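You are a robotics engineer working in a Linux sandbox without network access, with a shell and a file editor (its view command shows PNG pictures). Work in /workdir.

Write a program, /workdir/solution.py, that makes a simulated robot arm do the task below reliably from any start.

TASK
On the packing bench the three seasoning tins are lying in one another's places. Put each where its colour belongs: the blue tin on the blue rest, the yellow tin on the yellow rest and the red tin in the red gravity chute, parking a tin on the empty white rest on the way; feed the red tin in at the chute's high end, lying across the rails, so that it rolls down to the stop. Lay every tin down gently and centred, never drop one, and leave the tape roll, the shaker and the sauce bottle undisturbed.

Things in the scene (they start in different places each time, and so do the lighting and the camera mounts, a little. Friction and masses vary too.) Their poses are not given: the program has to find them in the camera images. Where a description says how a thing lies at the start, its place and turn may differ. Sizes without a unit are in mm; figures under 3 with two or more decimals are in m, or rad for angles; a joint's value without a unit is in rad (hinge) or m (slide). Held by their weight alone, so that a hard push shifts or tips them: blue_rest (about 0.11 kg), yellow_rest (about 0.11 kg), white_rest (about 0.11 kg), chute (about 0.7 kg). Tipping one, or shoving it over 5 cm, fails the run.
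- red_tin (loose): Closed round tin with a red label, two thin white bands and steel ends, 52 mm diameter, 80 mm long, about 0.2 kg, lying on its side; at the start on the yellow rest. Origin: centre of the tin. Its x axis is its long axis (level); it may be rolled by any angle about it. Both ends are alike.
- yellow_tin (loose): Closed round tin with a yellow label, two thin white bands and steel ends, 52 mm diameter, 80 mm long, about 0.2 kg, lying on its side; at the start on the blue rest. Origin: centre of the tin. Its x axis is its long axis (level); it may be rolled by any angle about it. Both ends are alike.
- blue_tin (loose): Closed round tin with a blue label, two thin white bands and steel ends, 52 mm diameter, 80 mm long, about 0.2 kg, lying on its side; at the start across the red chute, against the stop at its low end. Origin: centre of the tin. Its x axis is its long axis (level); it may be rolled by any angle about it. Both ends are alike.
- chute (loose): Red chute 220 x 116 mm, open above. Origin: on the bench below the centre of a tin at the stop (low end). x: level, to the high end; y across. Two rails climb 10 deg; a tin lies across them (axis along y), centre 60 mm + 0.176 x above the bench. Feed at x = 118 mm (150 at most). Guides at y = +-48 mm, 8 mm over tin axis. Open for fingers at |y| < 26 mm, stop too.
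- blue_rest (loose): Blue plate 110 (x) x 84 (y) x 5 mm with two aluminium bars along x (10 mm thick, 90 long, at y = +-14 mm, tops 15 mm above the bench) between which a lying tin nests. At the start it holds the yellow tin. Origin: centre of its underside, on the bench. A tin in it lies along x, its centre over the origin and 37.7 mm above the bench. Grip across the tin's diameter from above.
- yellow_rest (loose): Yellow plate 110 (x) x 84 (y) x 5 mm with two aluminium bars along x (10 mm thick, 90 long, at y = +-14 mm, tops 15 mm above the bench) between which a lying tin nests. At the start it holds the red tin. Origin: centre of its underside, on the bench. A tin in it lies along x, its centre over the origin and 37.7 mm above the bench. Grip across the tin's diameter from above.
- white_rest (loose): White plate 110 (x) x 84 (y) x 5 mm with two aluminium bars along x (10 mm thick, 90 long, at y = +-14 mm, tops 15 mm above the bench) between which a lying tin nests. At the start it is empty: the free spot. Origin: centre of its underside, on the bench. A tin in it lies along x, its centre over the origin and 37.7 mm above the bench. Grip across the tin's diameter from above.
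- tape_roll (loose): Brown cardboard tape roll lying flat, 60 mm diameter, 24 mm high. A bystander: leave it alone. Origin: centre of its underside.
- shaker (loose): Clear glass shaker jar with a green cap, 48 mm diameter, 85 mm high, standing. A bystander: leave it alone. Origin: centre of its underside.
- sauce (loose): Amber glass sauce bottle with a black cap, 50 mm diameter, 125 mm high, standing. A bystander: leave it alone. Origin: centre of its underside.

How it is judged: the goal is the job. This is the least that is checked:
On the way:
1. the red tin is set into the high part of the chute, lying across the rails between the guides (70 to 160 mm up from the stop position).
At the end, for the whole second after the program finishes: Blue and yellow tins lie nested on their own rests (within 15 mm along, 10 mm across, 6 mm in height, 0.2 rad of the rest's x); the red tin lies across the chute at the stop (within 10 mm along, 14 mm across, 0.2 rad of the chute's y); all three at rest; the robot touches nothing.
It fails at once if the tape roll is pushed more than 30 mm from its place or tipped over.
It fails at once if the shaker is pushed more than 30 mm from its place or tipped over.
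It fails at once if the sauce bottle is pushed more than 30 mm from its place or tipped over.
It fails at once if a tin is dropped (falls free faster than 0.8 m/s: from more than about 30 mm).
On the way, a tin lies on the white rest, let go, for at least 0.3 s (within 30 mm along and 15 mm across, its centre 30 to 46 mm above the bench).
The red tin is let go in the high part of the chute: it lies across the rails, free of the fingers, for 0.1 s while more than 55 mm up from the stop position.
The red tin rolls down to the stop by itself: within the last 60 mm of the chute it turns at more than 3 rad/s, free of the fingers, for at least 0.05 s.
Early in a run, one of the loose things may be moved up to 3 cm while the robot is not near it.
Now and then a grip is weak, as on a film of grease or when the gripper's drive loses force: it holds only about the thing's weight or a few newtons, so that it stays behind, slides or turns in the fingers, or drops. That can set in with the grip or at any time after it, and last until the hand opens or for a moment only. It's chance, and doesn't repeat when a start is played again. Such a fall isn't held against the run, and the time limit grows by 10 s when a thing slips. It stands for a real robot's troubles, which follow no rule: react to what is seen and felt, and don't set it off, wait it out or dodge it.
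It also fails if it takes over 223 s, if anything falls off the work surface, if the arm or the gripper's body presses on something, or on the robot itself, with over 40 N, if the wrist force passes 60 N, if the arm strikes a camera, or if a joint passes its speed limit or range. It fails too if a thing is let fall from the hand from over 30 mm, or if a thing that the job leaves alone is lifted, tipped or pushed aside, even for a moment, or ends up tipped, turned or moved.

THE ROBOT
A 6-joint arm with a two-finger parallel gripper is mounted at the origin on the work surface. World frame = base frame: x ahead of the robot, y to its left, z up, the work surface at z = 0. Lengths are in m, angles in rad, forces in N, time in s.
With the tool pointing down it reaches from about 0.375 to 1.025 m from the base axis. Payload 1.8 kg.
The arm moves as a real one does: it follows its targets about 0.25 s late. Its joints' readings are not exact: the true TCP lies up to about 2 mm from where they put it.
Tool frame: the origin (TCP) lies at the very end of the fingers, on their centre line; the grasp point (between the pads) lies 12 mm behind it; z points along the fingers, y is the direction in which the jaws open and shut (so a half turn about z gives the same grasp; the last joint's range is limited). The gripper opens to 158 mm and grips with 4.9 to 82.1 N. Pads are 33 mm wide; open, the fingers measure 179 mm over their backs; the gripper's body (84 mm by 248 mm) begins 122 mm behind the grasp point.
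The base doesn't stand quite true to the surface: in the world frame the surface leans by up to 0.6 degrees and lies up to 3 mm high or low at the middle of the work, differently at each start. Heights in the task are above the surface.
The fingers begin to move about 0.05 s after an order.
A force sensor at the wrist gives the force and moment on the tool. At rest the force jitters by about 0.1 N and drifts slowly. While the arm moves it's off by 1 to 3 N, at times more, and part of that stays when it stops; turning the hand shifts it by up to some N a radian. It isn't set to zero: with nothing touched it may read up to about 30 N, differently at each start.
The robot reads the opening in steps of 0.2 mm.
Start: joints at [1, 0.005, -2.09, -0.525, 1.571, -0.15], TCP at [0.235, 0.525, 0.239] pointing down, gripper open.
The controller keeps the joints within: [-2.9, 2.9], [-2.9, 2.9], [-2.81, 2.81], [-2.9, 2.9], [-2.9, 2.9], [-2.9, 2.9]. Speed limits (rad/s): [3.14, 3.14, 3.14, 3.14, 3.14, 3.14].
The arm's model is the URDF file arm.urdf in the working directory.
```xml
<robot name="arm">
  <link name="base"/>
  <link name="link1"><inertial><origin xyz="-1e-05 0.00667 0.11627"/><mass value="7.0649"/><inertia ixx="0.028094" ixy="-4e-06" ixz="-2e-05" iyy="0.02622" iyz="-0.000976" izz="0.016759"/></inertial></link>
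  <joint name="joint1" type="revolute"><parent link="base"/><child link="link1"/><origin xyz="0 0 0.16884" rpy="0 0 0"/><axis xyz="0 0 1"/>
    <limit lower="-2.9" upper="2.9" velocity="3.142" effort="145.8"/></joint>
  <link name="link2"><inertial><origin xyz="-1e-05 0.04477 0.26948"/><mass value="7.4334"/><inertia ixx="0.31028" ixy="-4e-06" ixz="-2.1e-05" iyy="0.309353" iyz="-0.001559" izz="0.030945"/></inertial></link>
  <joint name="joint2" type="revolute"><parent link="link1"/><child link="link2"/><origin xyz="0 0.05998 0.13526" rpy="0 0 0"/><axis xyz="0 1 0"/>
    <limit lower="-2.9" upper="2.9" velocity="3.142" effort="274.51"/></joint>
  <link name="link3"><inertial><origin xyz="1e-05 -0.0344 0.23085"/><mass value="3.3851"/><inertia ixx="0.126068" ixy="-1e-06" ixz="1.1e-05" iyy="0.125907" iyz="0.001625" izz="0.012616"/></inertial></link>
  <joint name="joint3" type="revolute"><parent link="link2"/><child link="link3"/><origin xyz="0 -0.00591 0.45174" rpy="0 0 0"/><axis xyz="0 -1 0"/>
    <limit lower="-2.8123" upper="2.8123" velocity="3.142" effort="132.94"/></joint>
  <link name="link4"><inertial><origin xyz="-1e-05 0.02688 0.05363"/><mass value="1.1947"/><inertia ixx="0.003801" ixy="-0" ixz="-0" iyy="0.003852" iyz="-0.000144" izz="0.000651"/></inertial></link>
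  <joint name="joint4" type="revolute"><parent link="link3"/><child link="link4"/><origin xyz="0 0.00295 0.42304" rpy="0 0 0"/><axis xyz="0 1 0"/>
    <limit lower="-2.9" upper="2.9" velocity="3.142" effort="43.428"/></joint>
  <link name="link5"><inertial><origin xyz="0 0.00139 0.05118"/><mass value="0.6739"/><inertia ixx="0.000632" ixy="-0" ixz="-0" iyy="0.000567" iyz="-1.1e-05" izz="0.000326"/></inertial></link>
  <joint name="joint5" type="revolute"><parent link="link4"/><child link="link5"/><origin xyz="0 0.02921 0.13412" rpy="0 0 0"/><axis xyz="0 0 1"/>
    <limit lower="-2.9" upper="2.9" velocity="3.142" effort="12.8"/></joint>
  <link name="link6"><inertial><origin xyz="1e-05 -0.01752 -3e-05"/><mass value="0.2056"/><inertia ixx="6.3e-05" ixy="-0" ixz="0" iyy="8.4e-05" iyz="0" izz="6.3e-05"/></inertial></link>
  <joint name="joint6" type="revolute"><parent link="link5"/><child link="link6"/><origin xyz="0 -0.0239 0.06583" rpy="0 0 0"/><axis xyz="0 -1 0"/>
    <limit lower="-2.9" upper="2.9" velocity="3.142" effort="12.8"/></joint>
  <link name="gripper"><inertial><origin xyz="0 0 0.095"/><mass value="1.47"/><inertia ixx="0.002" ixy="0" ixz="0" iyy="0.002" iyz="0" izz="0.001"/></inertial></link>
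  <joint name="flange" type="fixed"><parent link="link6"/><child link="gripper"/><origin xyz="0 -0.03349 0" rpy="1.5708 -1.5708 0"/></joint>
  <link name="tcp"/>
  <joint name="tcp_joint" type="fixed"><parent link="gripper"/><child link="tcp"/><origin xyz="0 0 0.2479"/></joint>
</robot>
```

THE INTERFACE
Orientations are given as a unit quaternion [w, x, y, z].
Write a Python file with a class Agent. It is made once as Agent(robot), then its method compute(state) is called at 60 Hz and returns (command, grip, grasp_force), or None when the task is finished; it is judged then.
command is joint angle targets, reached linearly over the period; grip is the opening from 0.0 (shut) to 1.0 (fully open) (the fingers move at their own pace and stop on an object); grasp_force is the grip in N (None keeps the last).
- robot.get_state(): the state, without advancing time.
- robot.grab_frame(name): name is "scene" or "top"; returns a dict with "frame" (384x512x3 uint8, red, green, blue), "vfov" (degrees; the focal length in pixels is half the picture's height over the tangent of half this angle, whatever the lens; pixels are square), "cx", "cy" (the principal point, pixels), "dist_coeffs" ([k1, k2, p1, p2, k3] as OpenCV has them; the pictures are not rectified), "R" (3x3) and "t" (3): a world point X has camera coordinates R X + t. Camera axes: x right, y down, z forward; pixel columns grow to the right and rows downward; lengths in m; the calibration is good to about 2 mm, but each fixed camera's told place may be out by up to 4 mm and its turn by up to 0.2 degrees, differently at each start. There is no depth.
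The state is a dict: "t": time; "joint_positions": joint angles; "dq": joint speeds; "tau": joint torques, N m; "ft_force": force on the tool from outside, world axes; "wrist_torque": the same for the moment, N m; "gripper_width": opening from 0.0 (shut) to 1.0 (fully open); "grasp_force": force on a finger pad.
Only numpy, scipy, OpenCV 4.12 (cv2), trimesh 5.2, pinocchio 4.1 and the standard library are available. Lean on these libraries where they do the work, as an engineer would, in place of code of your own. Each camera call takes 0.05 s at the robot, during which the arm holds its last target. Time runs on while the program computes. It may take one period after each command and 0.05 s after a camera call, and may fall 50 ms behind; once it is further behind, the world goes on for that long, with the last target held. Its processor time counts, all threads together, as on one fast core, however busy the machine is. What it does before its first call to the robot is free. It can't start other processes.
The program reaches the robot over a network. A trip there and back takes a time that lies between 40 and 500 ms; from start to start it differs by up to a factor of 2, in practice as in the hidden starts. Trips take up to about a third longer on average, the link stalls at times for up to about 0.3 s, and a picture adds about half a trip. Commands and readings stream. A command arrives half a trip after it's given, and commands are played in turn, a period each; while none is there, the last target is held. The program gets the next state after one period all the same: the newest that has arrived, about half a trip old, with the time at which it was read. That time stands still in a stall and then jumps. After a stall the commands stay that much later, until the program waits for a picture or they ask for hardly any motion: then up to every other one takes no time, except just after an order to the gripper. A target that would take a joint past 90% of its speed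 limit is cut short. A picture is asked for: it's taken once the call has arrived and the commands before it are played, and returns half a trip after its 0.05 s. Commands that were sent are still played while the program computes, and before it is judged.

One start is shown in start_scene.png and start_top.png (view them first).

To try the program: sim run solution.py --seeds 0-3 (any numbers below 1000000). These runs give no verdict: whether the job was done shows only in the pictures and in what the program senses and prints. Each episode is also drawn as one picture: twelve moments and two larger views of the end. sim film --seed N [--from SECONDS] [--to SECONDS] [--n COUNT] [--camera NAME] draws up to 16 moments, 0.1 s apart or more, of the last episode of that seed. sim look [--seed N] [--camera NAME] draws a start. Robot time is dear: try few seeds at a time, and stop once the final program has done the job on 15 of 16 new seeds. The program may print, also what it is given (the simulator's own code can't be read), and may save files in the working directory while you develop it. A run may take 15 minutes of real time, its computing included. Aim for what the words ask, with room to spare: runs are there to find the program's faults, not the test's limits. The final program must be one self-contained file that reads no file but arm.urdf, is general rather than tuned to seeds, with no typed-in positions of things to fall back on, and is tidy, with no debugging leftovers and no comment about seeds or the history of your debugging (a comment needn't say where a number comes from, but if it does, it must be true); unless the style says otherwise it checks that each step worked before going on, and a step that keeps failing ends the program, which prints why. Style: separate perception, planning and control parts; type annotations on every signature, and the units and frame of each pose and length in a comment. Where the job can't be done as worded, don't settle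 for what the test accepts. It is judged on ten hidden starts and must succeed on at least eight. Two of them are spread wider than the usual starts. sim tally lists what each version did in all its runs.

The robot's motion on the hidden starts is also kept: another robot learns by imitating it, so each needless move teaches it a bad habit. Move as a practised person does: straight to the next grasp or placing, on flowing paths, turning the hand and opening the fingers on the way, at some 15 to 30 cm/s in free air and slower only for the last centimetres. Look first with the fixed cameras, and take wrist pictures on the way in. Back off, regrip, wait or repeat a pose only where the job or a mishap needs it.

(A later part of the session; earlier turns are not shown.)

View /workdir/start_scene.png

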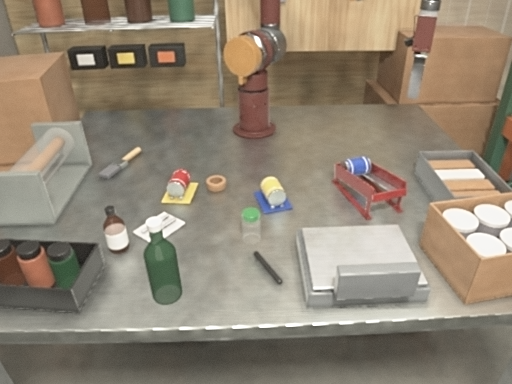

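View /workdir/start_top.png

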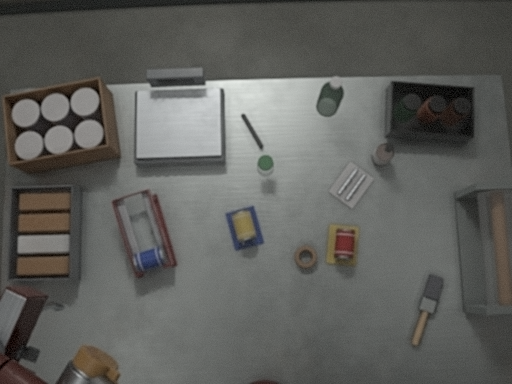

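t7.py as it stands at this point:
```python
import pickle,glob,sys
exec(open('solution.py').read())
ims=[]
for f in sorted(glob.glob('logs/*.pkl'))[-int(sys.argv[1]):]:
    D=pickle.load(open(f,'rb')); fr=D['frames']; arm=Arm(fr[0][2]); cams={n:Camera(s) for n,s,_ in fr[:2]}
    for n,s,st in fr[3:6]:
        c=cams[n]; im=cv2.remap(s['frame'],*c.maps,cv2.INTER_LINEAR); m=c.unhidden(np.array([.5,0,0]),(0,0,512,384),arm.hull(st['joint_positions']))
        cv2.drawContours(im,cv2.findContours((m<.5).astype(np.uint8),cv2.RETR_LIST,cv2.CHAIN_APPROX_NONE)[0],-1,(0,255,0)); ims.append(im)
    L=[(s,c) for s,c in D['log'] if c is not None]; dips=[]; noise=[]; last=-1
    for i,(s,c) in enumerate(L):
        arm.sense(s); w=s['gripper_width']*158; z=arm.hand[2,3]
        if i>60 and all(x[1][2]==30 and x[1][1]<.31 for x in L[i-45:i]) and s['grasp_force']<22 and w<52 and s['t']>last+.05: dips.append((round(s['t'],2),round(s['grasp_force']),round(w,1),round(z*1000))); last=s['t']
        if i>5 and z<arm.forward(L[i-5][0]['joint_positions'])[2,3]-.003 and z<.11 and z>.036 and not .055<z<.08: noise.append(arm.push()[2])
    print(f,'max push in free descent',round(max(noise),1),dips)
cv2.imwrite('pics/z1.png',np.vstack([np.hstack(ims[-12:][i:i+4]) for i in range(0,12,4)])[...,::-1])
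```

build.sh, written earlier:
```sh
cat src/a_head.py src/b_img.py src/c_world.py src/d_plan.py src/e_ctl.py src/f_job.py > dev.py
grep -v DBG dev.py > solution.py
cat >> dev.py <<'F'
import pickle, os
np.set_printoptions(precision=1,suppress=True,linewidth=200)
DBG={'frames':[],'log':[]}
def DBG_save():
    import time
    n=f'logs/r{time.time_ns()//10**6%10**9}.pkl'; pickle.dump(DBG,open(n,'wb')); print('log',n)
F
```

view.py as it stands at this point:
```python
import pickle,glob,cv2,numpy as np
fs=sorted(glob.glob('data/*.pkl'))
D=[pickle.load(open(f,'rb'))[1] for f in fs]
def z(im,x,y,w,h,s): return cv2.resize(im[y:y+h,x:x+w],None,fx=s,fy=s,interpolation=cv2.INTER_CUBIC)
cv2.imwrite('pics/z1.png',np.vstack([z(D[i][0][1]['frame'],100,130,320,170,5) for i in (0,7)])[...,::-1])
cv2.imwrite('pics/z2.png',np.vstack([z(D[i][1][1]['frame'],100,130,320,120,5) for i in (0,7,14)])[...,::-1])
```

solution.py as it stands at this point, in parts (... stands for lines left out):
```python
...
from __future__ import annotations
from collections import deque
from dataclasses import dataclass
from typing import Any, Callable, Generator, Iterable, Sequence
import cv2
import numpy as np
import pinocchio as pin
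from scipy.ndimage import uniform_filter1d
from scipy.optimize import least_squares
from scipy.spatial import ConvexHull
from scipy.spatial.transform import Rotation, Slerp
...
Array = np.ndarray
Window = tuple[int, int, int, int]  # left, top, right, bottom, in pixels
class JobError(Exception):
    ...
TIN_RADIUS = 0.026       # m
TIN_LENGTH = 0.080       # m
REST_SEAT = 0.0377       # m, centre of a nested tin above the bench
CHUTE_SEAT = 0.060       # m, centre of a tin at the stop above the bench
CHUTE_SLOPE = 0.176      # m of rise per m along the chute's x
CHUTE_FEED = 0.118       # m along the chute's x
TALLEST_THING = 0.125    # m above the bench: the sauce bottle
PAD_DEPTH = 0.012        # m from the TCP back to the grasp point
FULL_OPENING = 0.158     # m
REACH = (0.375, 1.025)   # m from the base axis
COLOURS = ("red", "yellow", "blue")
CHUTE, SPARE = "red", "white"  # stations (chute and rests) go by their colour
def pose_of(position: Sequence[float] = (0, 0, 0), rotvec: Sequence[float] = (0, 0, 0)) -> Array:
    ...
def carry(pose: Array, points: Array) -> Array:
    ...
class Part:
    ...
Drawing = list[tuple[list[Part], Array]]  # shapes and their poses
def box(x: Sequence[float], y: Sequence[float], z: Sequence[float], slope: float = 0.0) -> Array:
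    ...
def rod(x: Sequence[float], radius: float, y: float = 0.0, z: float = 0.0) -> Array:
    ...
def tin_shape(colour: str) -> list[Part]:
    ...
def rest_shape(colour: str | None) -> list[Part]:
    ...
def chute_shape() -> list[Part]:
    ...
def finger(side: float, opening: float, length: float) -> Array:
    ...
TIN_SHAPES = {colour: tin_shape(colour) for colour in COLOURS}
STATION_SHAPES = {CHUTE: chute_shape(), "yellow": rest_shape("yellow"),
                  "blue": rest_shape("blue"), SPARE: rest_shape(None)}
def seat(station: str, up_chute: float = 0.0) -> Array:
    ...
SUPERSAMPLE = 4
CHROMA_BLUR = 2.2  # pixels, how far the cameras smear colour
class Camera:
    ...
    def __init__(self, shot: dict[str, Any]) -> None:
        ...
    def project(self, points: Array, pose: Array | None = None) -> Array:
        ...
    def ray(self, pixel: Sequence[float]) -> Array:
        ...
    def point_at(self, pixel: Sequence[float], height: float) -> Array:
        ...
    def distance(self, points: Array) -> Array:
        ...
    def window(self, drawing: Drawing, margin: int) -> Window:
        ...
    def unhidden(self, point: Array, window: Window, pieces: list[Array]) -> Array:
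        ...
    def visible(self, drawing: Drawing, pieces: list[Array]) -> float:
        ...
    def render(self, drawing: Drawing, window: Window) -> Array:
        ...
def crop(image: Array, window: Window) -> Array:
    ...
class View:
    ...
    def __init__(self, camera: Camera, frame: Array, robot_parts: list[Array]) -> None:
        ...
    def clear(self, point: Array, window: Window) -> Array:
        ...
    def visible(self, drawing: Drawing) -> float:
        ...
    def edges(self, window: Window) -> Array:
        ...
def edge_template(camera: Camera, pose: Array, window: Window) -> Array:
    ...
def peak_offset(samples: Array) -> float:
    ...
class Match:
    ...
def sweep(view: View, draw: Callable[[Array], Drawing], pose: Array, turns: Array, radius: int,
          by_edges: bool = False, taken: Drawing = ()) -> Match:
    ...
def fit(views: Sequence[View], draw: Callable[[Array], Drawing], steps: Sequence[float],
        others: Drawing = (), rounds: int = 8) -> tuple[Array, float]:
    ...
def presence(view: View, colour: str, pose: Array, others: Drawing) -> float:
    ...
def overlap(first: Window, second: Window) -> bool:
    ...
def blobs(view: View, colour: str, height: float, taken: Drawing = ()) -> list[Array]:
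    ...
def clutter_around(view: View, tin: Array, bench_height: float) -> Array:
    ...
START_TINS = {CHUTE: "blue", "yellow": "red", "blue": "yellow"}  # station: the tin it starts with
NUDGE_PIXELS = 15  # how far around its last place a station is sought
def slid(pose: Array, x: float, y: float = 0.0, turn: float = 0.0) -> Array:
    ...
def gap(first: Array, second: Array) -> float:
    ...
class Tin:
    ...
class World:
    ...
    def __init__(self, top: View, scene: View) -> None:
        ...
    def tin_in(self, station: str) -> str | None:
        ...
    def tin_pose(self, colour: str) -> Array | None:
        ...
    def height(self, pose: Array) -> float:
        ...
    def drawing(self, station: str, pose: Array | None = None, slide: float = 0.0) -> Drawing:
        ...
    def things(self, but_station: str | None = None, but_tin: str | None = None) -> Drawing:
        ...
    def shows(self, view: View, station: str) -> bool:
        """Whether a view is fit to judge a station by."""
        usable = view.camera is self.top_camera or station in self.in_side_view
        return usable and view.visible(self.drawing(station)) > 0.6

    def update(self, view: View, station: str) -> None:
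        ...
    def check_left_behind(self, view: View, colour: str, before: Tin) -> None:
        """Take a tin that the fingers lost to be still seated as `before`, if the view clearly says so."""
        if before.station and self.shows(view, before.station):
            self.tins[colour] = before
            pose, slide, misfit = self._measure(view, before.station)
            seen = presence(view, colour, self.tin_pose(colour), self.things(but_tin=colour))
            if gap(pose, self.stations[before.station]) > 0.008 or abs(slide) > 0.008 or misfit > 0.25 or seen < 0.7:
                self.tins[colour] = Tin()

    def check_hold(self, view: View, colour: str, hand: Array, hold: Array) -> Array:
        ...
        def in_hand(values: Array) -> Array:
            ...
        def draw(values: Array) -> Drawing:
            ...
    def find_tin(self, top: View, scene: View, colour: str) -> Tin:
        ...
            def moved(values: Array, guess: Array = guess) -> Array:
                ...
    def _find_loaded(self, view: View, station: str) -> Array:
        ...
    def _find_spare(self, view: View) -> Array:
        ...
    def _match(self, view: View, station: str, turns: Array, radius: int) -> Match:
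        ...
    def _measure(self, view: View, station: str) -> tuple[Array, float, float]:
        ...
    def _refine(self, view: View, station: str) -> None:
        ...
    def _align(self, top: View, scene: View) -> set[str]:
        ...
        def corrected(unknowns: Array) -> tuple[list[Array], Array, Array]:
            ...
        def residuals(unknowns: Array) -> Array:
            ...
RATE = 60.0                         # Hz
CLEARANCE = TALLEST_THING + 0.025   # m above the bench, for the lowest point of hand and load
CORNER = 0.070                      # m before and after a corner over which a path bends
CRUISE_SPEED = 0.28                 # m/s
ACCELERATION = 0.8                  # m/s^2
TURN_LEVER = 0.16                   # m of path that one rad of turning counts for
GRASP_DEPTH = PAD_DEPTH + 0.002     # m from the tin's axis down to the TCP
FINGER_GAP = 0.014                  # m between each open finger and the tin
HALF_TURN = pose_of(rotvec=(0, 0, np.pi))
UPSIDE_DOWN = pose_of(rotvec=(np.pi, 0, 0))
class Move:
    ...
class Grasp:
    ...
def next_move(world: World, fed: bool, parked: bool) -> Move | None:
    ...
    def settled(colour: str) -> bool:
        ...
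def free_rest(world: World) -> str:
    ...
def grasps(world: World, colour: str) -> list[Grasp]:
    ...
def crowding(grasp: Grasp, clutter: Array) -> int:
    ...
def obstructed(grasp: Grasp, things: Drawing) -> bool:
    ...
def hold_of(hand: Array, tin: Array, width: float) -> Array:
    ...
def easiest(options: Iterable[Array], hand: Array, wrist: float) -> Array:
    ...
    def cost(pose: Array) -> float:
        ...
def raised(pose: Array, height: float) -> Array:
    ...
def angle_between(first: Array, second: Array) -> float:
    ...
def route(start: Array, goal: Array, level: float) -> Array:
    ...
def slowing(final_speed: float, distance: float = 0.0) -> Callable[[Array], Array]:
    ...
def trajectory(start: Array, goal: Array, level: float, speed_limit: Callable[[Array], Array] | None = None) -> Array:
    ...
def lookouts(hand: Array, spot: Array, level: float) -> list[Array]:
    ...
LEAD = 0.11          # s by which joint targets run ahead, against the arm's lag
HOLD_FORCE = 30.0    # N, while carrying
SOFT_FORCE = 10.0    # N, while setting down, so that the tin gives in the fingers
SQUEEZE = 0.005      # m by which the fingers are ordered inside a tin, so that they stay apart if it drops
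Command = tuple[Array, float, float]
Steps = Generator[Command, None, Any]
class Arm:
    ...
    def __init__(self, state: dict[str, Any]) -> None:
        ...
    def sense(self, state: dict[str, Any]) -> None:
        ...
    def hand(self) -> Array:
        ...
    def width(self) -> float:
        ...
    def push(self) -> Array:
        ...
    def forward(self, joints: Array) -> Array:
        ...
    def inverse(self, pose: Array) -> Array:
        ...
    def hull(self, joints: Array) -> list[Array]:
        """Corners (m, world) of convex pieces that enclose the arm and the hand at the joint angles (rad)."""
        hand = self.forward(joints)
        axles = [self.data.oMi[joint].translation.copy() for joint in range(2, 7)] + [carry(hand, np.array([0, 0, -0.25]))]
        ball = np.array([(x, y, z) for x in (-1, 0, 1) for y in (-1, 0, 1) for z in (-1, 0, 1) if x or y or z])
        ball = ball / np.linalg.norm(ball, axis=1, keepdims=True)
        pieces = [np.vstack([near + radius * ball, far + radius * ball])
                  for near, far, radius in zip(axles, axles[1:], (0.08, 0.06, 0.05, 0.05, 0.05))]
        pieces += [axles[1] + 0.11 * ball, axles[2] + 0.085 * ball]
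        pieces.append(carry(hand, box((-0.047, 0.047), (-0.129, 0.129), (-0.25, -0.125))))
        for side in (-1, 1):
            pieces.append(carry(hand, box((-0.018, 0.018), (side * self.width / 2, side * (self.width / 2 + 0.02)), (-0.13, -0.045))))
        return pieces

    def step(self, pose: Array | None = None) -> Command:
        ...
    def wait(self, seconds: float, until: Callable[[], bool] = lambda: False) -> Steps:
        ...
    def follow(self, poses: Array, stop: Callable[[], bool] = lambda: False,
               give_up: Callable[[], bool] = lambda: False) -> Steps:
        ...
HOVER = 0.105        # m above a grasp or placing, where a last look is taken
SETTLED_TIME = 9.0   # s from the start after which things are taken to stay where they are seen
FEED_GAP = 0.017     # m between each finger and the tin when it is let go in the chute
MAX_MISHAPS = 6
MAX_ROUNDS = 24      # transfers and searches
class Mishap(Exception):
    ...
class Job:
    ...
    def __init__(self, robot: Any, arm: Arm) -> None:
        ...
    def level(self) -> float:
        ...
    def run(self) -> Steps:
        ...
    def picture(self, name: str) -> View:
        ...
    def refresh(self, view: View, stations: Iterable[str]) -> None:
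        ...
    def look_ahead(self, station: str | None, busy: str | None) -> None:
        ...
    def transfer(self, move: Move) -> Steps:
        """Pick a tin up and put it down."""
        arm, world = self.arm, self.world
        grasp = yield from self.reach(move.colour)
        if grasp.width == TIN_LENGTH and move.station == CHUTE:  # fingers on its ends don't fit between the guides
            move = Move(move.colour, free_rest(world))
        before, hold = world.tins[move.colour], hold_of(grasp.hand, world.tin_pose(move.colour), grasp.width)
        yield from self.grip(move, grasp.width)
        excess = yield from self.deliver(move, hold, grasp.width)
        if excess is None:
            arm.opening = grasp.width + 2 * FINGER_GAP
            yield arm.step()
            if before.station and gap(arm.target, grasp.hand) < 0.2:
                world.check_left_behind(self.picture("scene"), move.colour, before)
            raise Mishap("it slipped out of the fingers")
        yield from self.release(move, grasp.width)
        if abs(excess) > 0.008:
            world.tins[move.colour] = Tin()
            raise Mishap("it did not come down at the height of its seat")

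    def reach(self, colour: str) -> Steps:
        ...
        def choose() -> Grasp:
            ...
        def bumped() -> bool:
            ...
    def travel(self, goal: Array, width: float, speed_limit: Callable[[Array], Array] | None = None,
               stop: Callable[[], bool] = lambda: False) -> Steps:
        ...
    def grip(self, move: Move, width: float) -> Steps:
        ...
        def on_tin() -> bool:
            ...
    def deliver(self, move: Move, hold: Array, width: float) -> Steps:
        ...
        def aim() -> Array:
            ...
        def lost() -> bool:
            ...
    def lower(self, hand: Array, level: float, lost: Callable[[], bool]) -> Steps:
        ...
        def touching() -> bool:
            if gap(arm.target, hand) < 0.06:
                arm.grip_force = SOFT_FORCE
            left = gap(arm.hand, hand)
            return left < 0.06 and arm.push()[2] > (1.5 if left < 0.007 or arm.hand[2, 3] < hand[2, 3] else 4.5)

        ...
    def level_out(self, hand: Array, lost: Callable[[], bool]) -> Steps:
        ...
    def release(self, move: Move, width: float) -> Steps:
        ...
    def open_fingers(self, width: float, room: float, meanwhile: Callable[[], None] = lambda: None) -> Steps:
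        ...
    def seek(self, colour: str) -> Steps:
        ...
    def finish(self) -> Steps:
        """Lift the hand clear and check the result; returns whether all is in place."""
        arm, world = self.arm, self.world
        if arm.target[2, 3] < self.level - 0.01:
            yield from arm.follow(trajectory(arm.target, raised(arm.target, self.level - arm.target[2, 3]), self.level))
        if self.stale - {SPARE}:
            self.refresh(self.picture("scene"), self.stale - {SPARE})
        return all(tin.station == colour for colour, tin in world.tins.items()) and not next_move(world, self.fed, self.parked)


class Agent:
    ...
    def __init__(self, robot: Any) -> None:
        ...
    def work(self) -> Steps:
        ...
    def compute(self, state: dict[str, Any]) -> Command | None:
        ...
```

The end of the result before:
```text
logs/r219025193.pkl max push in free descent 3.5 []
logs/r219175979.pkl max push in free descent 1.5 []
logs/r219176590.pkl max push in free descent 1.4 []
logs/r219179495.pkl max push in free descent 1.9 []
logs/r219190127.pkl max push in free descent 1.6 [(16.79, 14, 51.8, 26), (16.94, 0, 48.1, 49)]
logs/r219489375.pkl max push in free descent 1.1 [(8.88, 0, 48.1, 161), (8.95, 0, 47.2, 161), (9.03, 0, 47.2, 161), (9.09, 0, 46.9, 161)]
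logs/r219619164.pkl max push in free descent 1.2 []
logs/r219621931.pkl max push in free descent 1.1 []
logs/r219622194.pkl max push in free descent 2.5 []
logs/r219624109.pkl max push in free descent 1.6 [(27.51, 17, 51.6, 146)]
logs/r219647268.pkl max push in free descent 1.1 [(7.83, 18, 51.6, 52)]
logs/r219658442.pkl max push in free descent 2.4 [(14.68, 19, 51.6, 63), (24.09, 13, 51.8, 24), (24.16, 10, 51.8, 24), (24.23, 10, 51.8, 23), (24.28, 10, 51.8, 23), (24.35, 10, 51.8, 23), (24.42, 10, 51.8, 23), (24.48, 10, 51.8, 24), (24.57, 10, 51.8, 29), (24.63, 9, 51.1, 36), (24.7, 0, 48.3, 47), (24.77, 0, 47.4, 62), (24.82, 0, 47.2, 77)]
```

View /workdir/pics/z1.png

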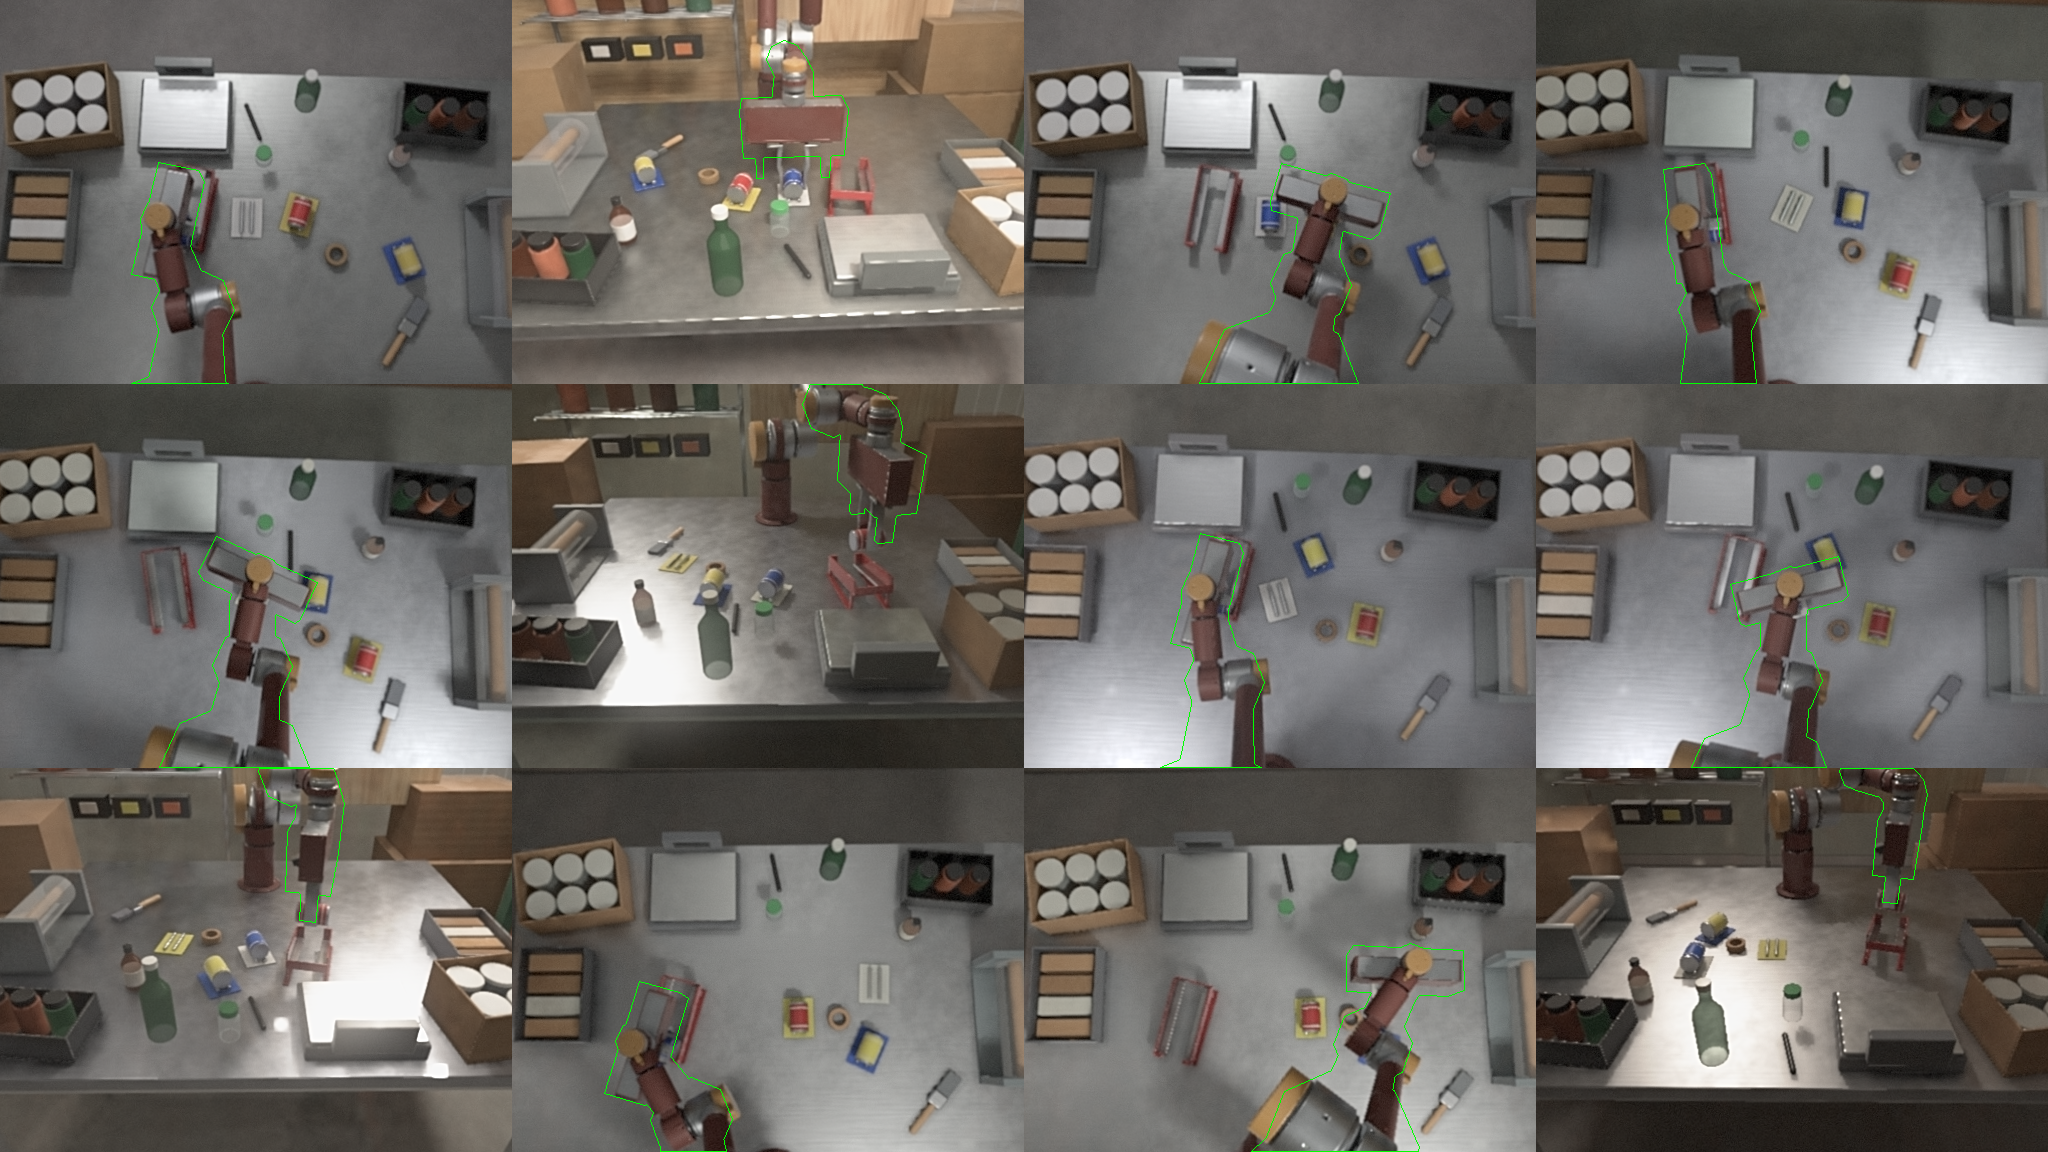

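```bash
cd /workdir; python - <<'E'
def rep(s,a,b):
    assert a in s,a
    return s.replace(a,b)
s=open('src/e_ctl.py').read()
a=s.index("        axles = "); b=s.index("        pieces.append(carry(hand, box((-0.047")
s=s[:a]+'''        pieces = [carry(self.data.oMi[joint].homogeneous, box(*extents)) for joint, *extents in LINK_BOXES]
'''+s[b:]
s=rep(s,'''
Command =''','''
LINK_BOXES = (  # joint, then x, y and z extents (m, in that joint's frame) that enclose a link as pictures show it
    (2, (-0.07, 0.07), (-0.01, 0.16), (0.0, 0.45)),
    (3, (-0.075, 0.075), (-0.12, 0.17), (-0.075, 0.075)),
    (3, (-0.05, 0.05), (-0.11, -0.01), (0.0, 0.42)),
    (4, (-0.055, 0.055), (-0.125, 0.075), (-0.055, 0.055)),
    (5, (-0.045, 0.045), (-0.045, 0.045), (-0.13, 0.06)),
    (6, (-0.045, 0.045), (-0.04, 0.11), (-0.045, 0.045)),
)

Command =''')
open('src/e_ctl.py','w').write(s)
s=open('src/f_job.py').read()
s=rep(s,'''            if gap(arm.target, hand) < 0.06:
''','''            if gap(arm.target, hand) < 0.04 and arm.state["grasp_force"] > 0.7 * HOLD_FORCE:
''')
s=rep(s,"if abs(excess) > 0.008:","if not -0.0055 < excess < 0.010:")
s=rep(s,'''        if self.stale - {SPARE}:
            self.refresh(self.picture("scene"), self.stale - {SPARE})
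''','''        if stations := self.stale & world.in_side_view - {SPARE}:
            self.refresh(self.picture("scene"), stations)
''')
s=rep(s,"if before.station and gap(","if before.station in world.in_side_view and gap(")
open('src/f_job.py','w').write(s)
s=open('src/c_world.py').read()
s=rep(s,"view.visible(self.drawing(station)) > 0.6","view.visible(self.drawing(station)) > 0.7")
s=rep(s,"if before.station and self.shows","if self.shows")
open('src/c_world.py','w').write(s)
E
sh build.sh; python t7.py 12 >/dev/null; cat > t8.py <<'E'
import pickle,glob,copy
exec(open('solution.py').read())
rng=np.random.default_rng(0); E={}
for f in sorted(glob.glob('data/*.pkl')):
    out=pickle.load(open(f,'rb'))[1]
    top,sc=[View(Camera(s),s['frame'],[]) for n,s in out[:2]]
    w=World(top,sc)
    for vn,v in (('top',top),('scene',sc)):
        for n in w.stations:
            if not w.shows(v,n): continue
            for d in (0.008,0.015,0.03):
                true=w.stations[n].copy(); tins=copy.deepcopy(w.tins); a=rng.uniform(0,6.3)
                w.stations[n]=pose_of((d*np.cos(a),d*np.sin(a),0))@slid(true,0,0,rng.uniform(-.15,.15)*d/.03)
                w.update(v,n); e=np.linalg.inv(true)@w.stations[n]; E.setdefault((vn,n,d),[]).append([abs(e[0,3])*1e3,abs(e[1,3])*1e3,abs(e[1,0])*57,sum(t.station is None for t in w.tins.values())])
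                w.stations[n]=true; w.tins=tins
for k,e in E.items(): print(k,len(e),np.median(e,0).round(1),np.max(e,0).round(1))
E
OMP_NUM_THREADS=1 python t8.py
```

View /workdir/pics/z1.png

```text
('top', 'red', 0.008) 24 [0.1 0.1 0.1 0. ] [0.3 0.5 0.3 0. ]
('top', 'red', 0.015) 24 [0.1 0.1 0.1 0. ] [0.3 0.4 0.2 0. ]
('top', 'red', 0.03) 24 [0.1 0.1 0.  0. ] [0.4 0.4 0.2 0. ]
('top', 'yellow', 0.008) 24 [0.1 0.  0.2 0. ] [0.3 0.1 0.6 0. ]
('top', 'yellow', 0.015) 24 [0.  0.  0.1 0. ] [0.4 0.1 0.8 0. ]
('top', 'yellow', 0.03) 24 [0.  0.  0.1 0. ] [0.3 0.1 0.7 0. ]
('top', 'blue', 0.008) 24 [0.1 0.  0.4 0. ] [1.  2.1 3.4 0. ]
('top', 'blue', 0.015) 24 [0.1 0.1 0.3 0. ] [1.2 1.7 3.4 0. ]
('top', 'blue', 0.03) 24 [0.1 0.  0.4 0. ] [0.9 1.7 3.3 0. ]
('top', 'white', 0.008) 24 [0.1 0.2 0.1 0. ] [0.9 0.5 0.8 0. ]
('top', 'white', 0.015) 24 [0.1 0.2 0.1 0. ] [34.   0.6  0.6  0. ]
('top', 'white', 0.03) 24 [0.1 0.1 0.1 0. ] [0.7 0.6 0.7 0. ]
('scene', 'red', 0.008) 24 [5.9 4.1 0.4 0. ] [8.  8.  2.2 0. ]
('scene', 'red', 0.015) 24 [2.  0.9 0.6 0. ] [14.6 11.6  3.   0. ]
('scene', 'red', 0.03) 24 [1.7 1.  0.5 0. ] [6.  2.5 1.4 0. ]
('scene', 'yellow', 0.008) 22 [6.6 4.1 1.1 0. ] [7.8 7.9 2.3 0. ]
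('scene', 'yellow', 0.015) 22 [0.9 0.8 0.8 0. ] [12.7  8.3  4.9  0. ]
('scene', 'yellow', 0.03) 22 [1.  0.8 1.2 0. ] [3.  3.1 5.2 0. ]
('scene', 'blue', 0.008) 20 [5.5 3.5 1.2 0. ] [8.  7.6 2.2 0. ]
('scene', 'blue', 0.015) 20 [1.9 0.6 1.  0. ] [14.4 14.4  2.3  0. ]
('scene', 'blue', 0.03) 20 [1.5 0.5 0.6 0. ] [5.3 2.1 2.6 0. ]
('scene', 'white', 0.008) 16 [5.  2.8 1.  0. ] [35.1  8.   2.3  0. ]
('scene', 'white', 0.015) 16 [1.1 0.7 0.4 0. ] [35.5  3.   2.8  0. ]
('scene', 'white', 0.03) 16 [0.9 0.6 0.3 0. ] [35.3  2.7  2.3  0. ]
```

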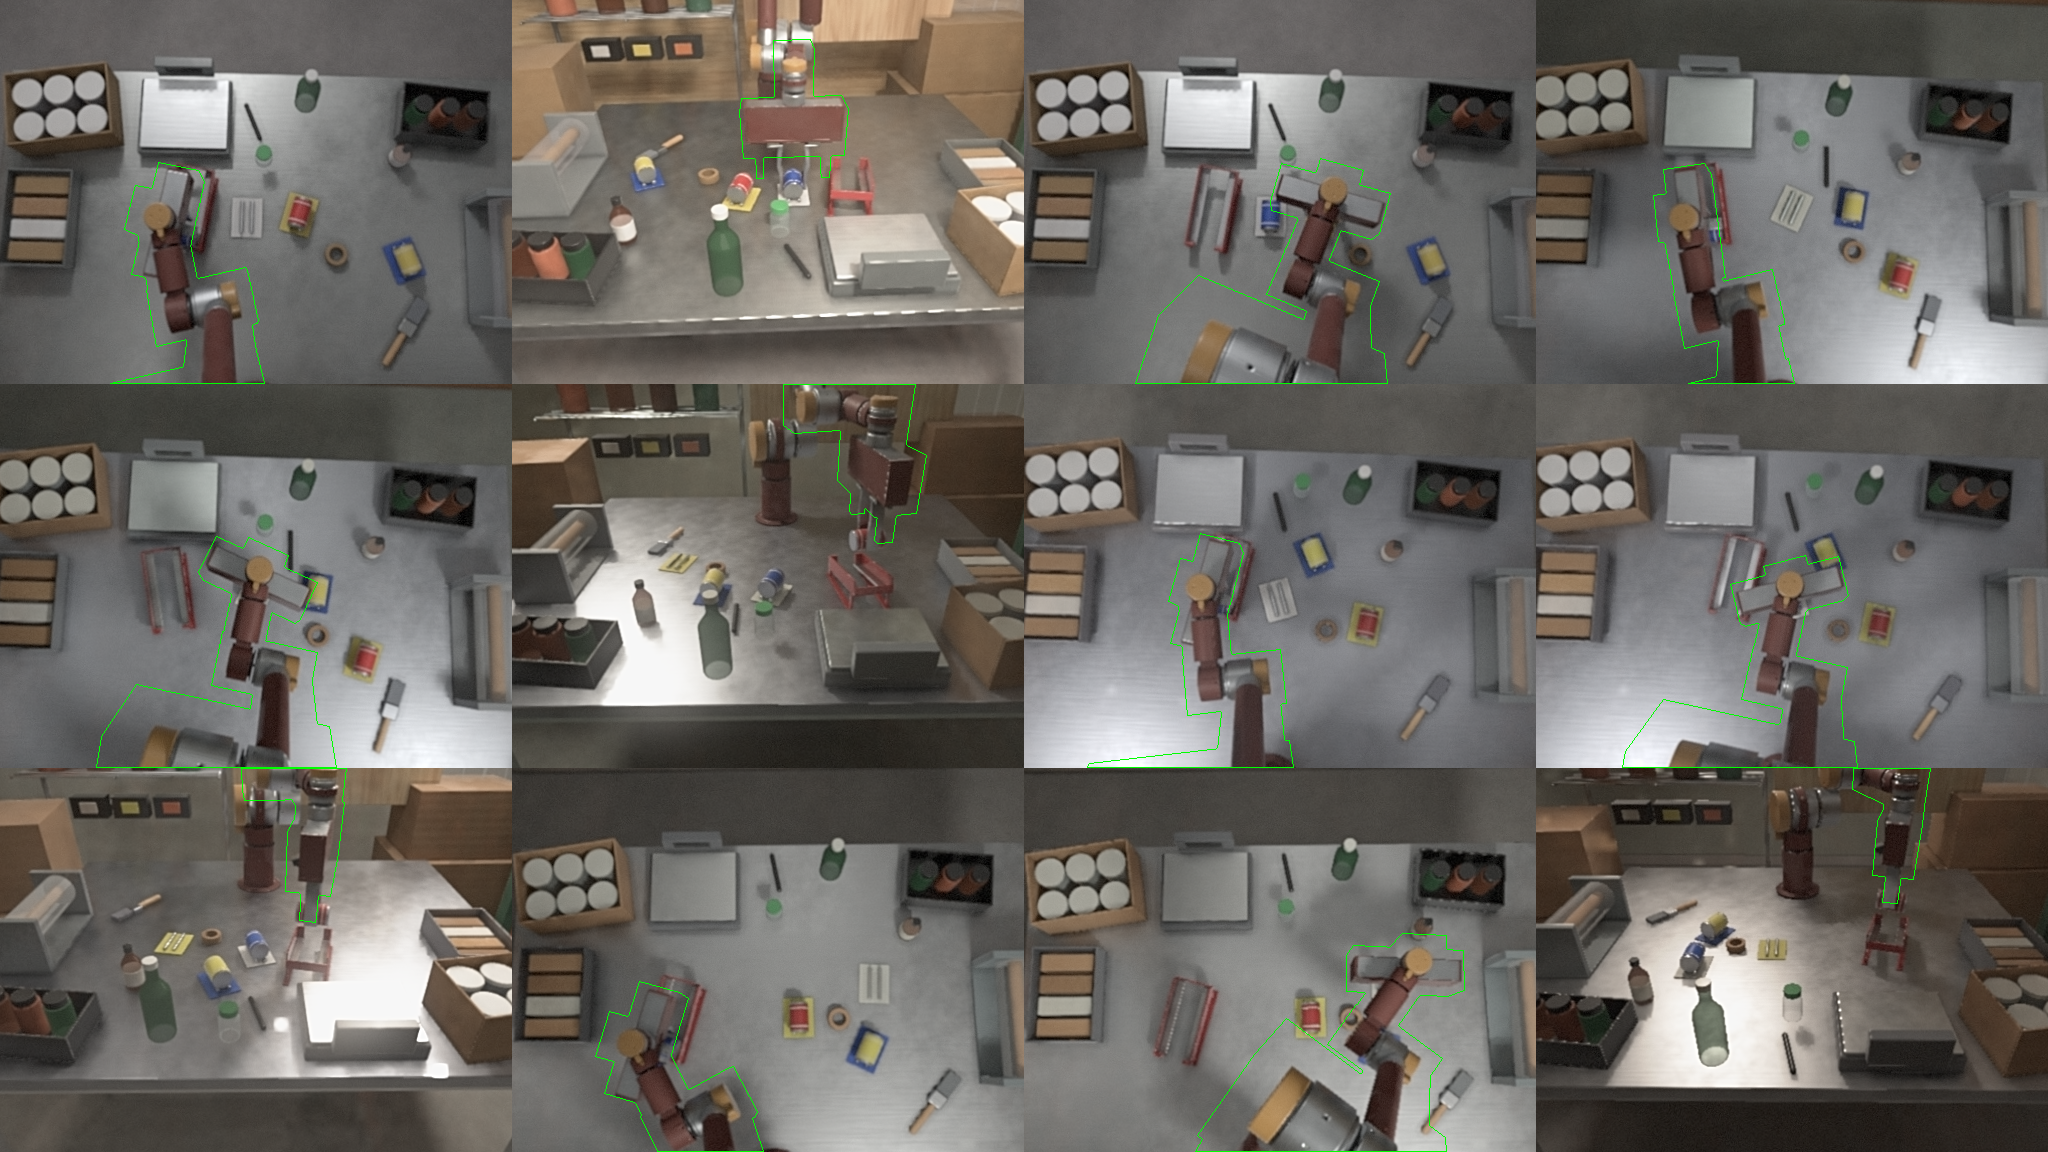

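```bash
cd /workdir; cat > t9.py <<'E'
import pickle,glob,copy
exec(open('solution.py').read())
T=[]
for f in sorted(glob.glob('data/*.pkl')):
    out=pickle.load(open(f,'rb'))[1]
    top,sc=[View(Camera(s),s['frame'],[]) for n,s in out[:2]]
    w=World(top,sc); col=[]
    for n,v,s in (('white',top,out[0][1]),('white',sc,out[1][1]),('blue',top,out[0][1])):
        c=v.camera; p=w.stations[n]; u=c.project(p[:3,3]).astype(int); win=(u[0]-32,u[1]-32,u[0]+32,u[1]+32)
        b=cv2.resize(crop(cv2.remap(s['frame'],*c.maps,cv2.INTER_CUBIC),win),None,fx=2.6,fy=2.6,interpolation=cv2.INTER_CUBIC)
        m=w._match(v,n,np.linspace(-.2,.2,5),15)
        for pp,k in ((m.pose,(255,0,0)),(p,(0,255,0))):
            for q in (c.project(carry(pp,box((-.055,.055),(-.042,.042),(.005,))))-win[:2]+.5)*2.6: cv2.circle(b,tuple(q.astype(int)),2,k,-1)
        cv2.putText(b,f'{m.score:.2f} {int(w.shows(v,n))}',(2,12),0,.45,(255,255,0)); col.append(b)
    T.append(np.vstack(col))
cv2.imwrite('pics/z1.png',np.vstack([np.hstack(T[:12]),np.hstack(T[12:24])])[...,::-1])
E
OMP_NUM_THREADS=1 python t9.py
```

View /workdir/pics/z1.png

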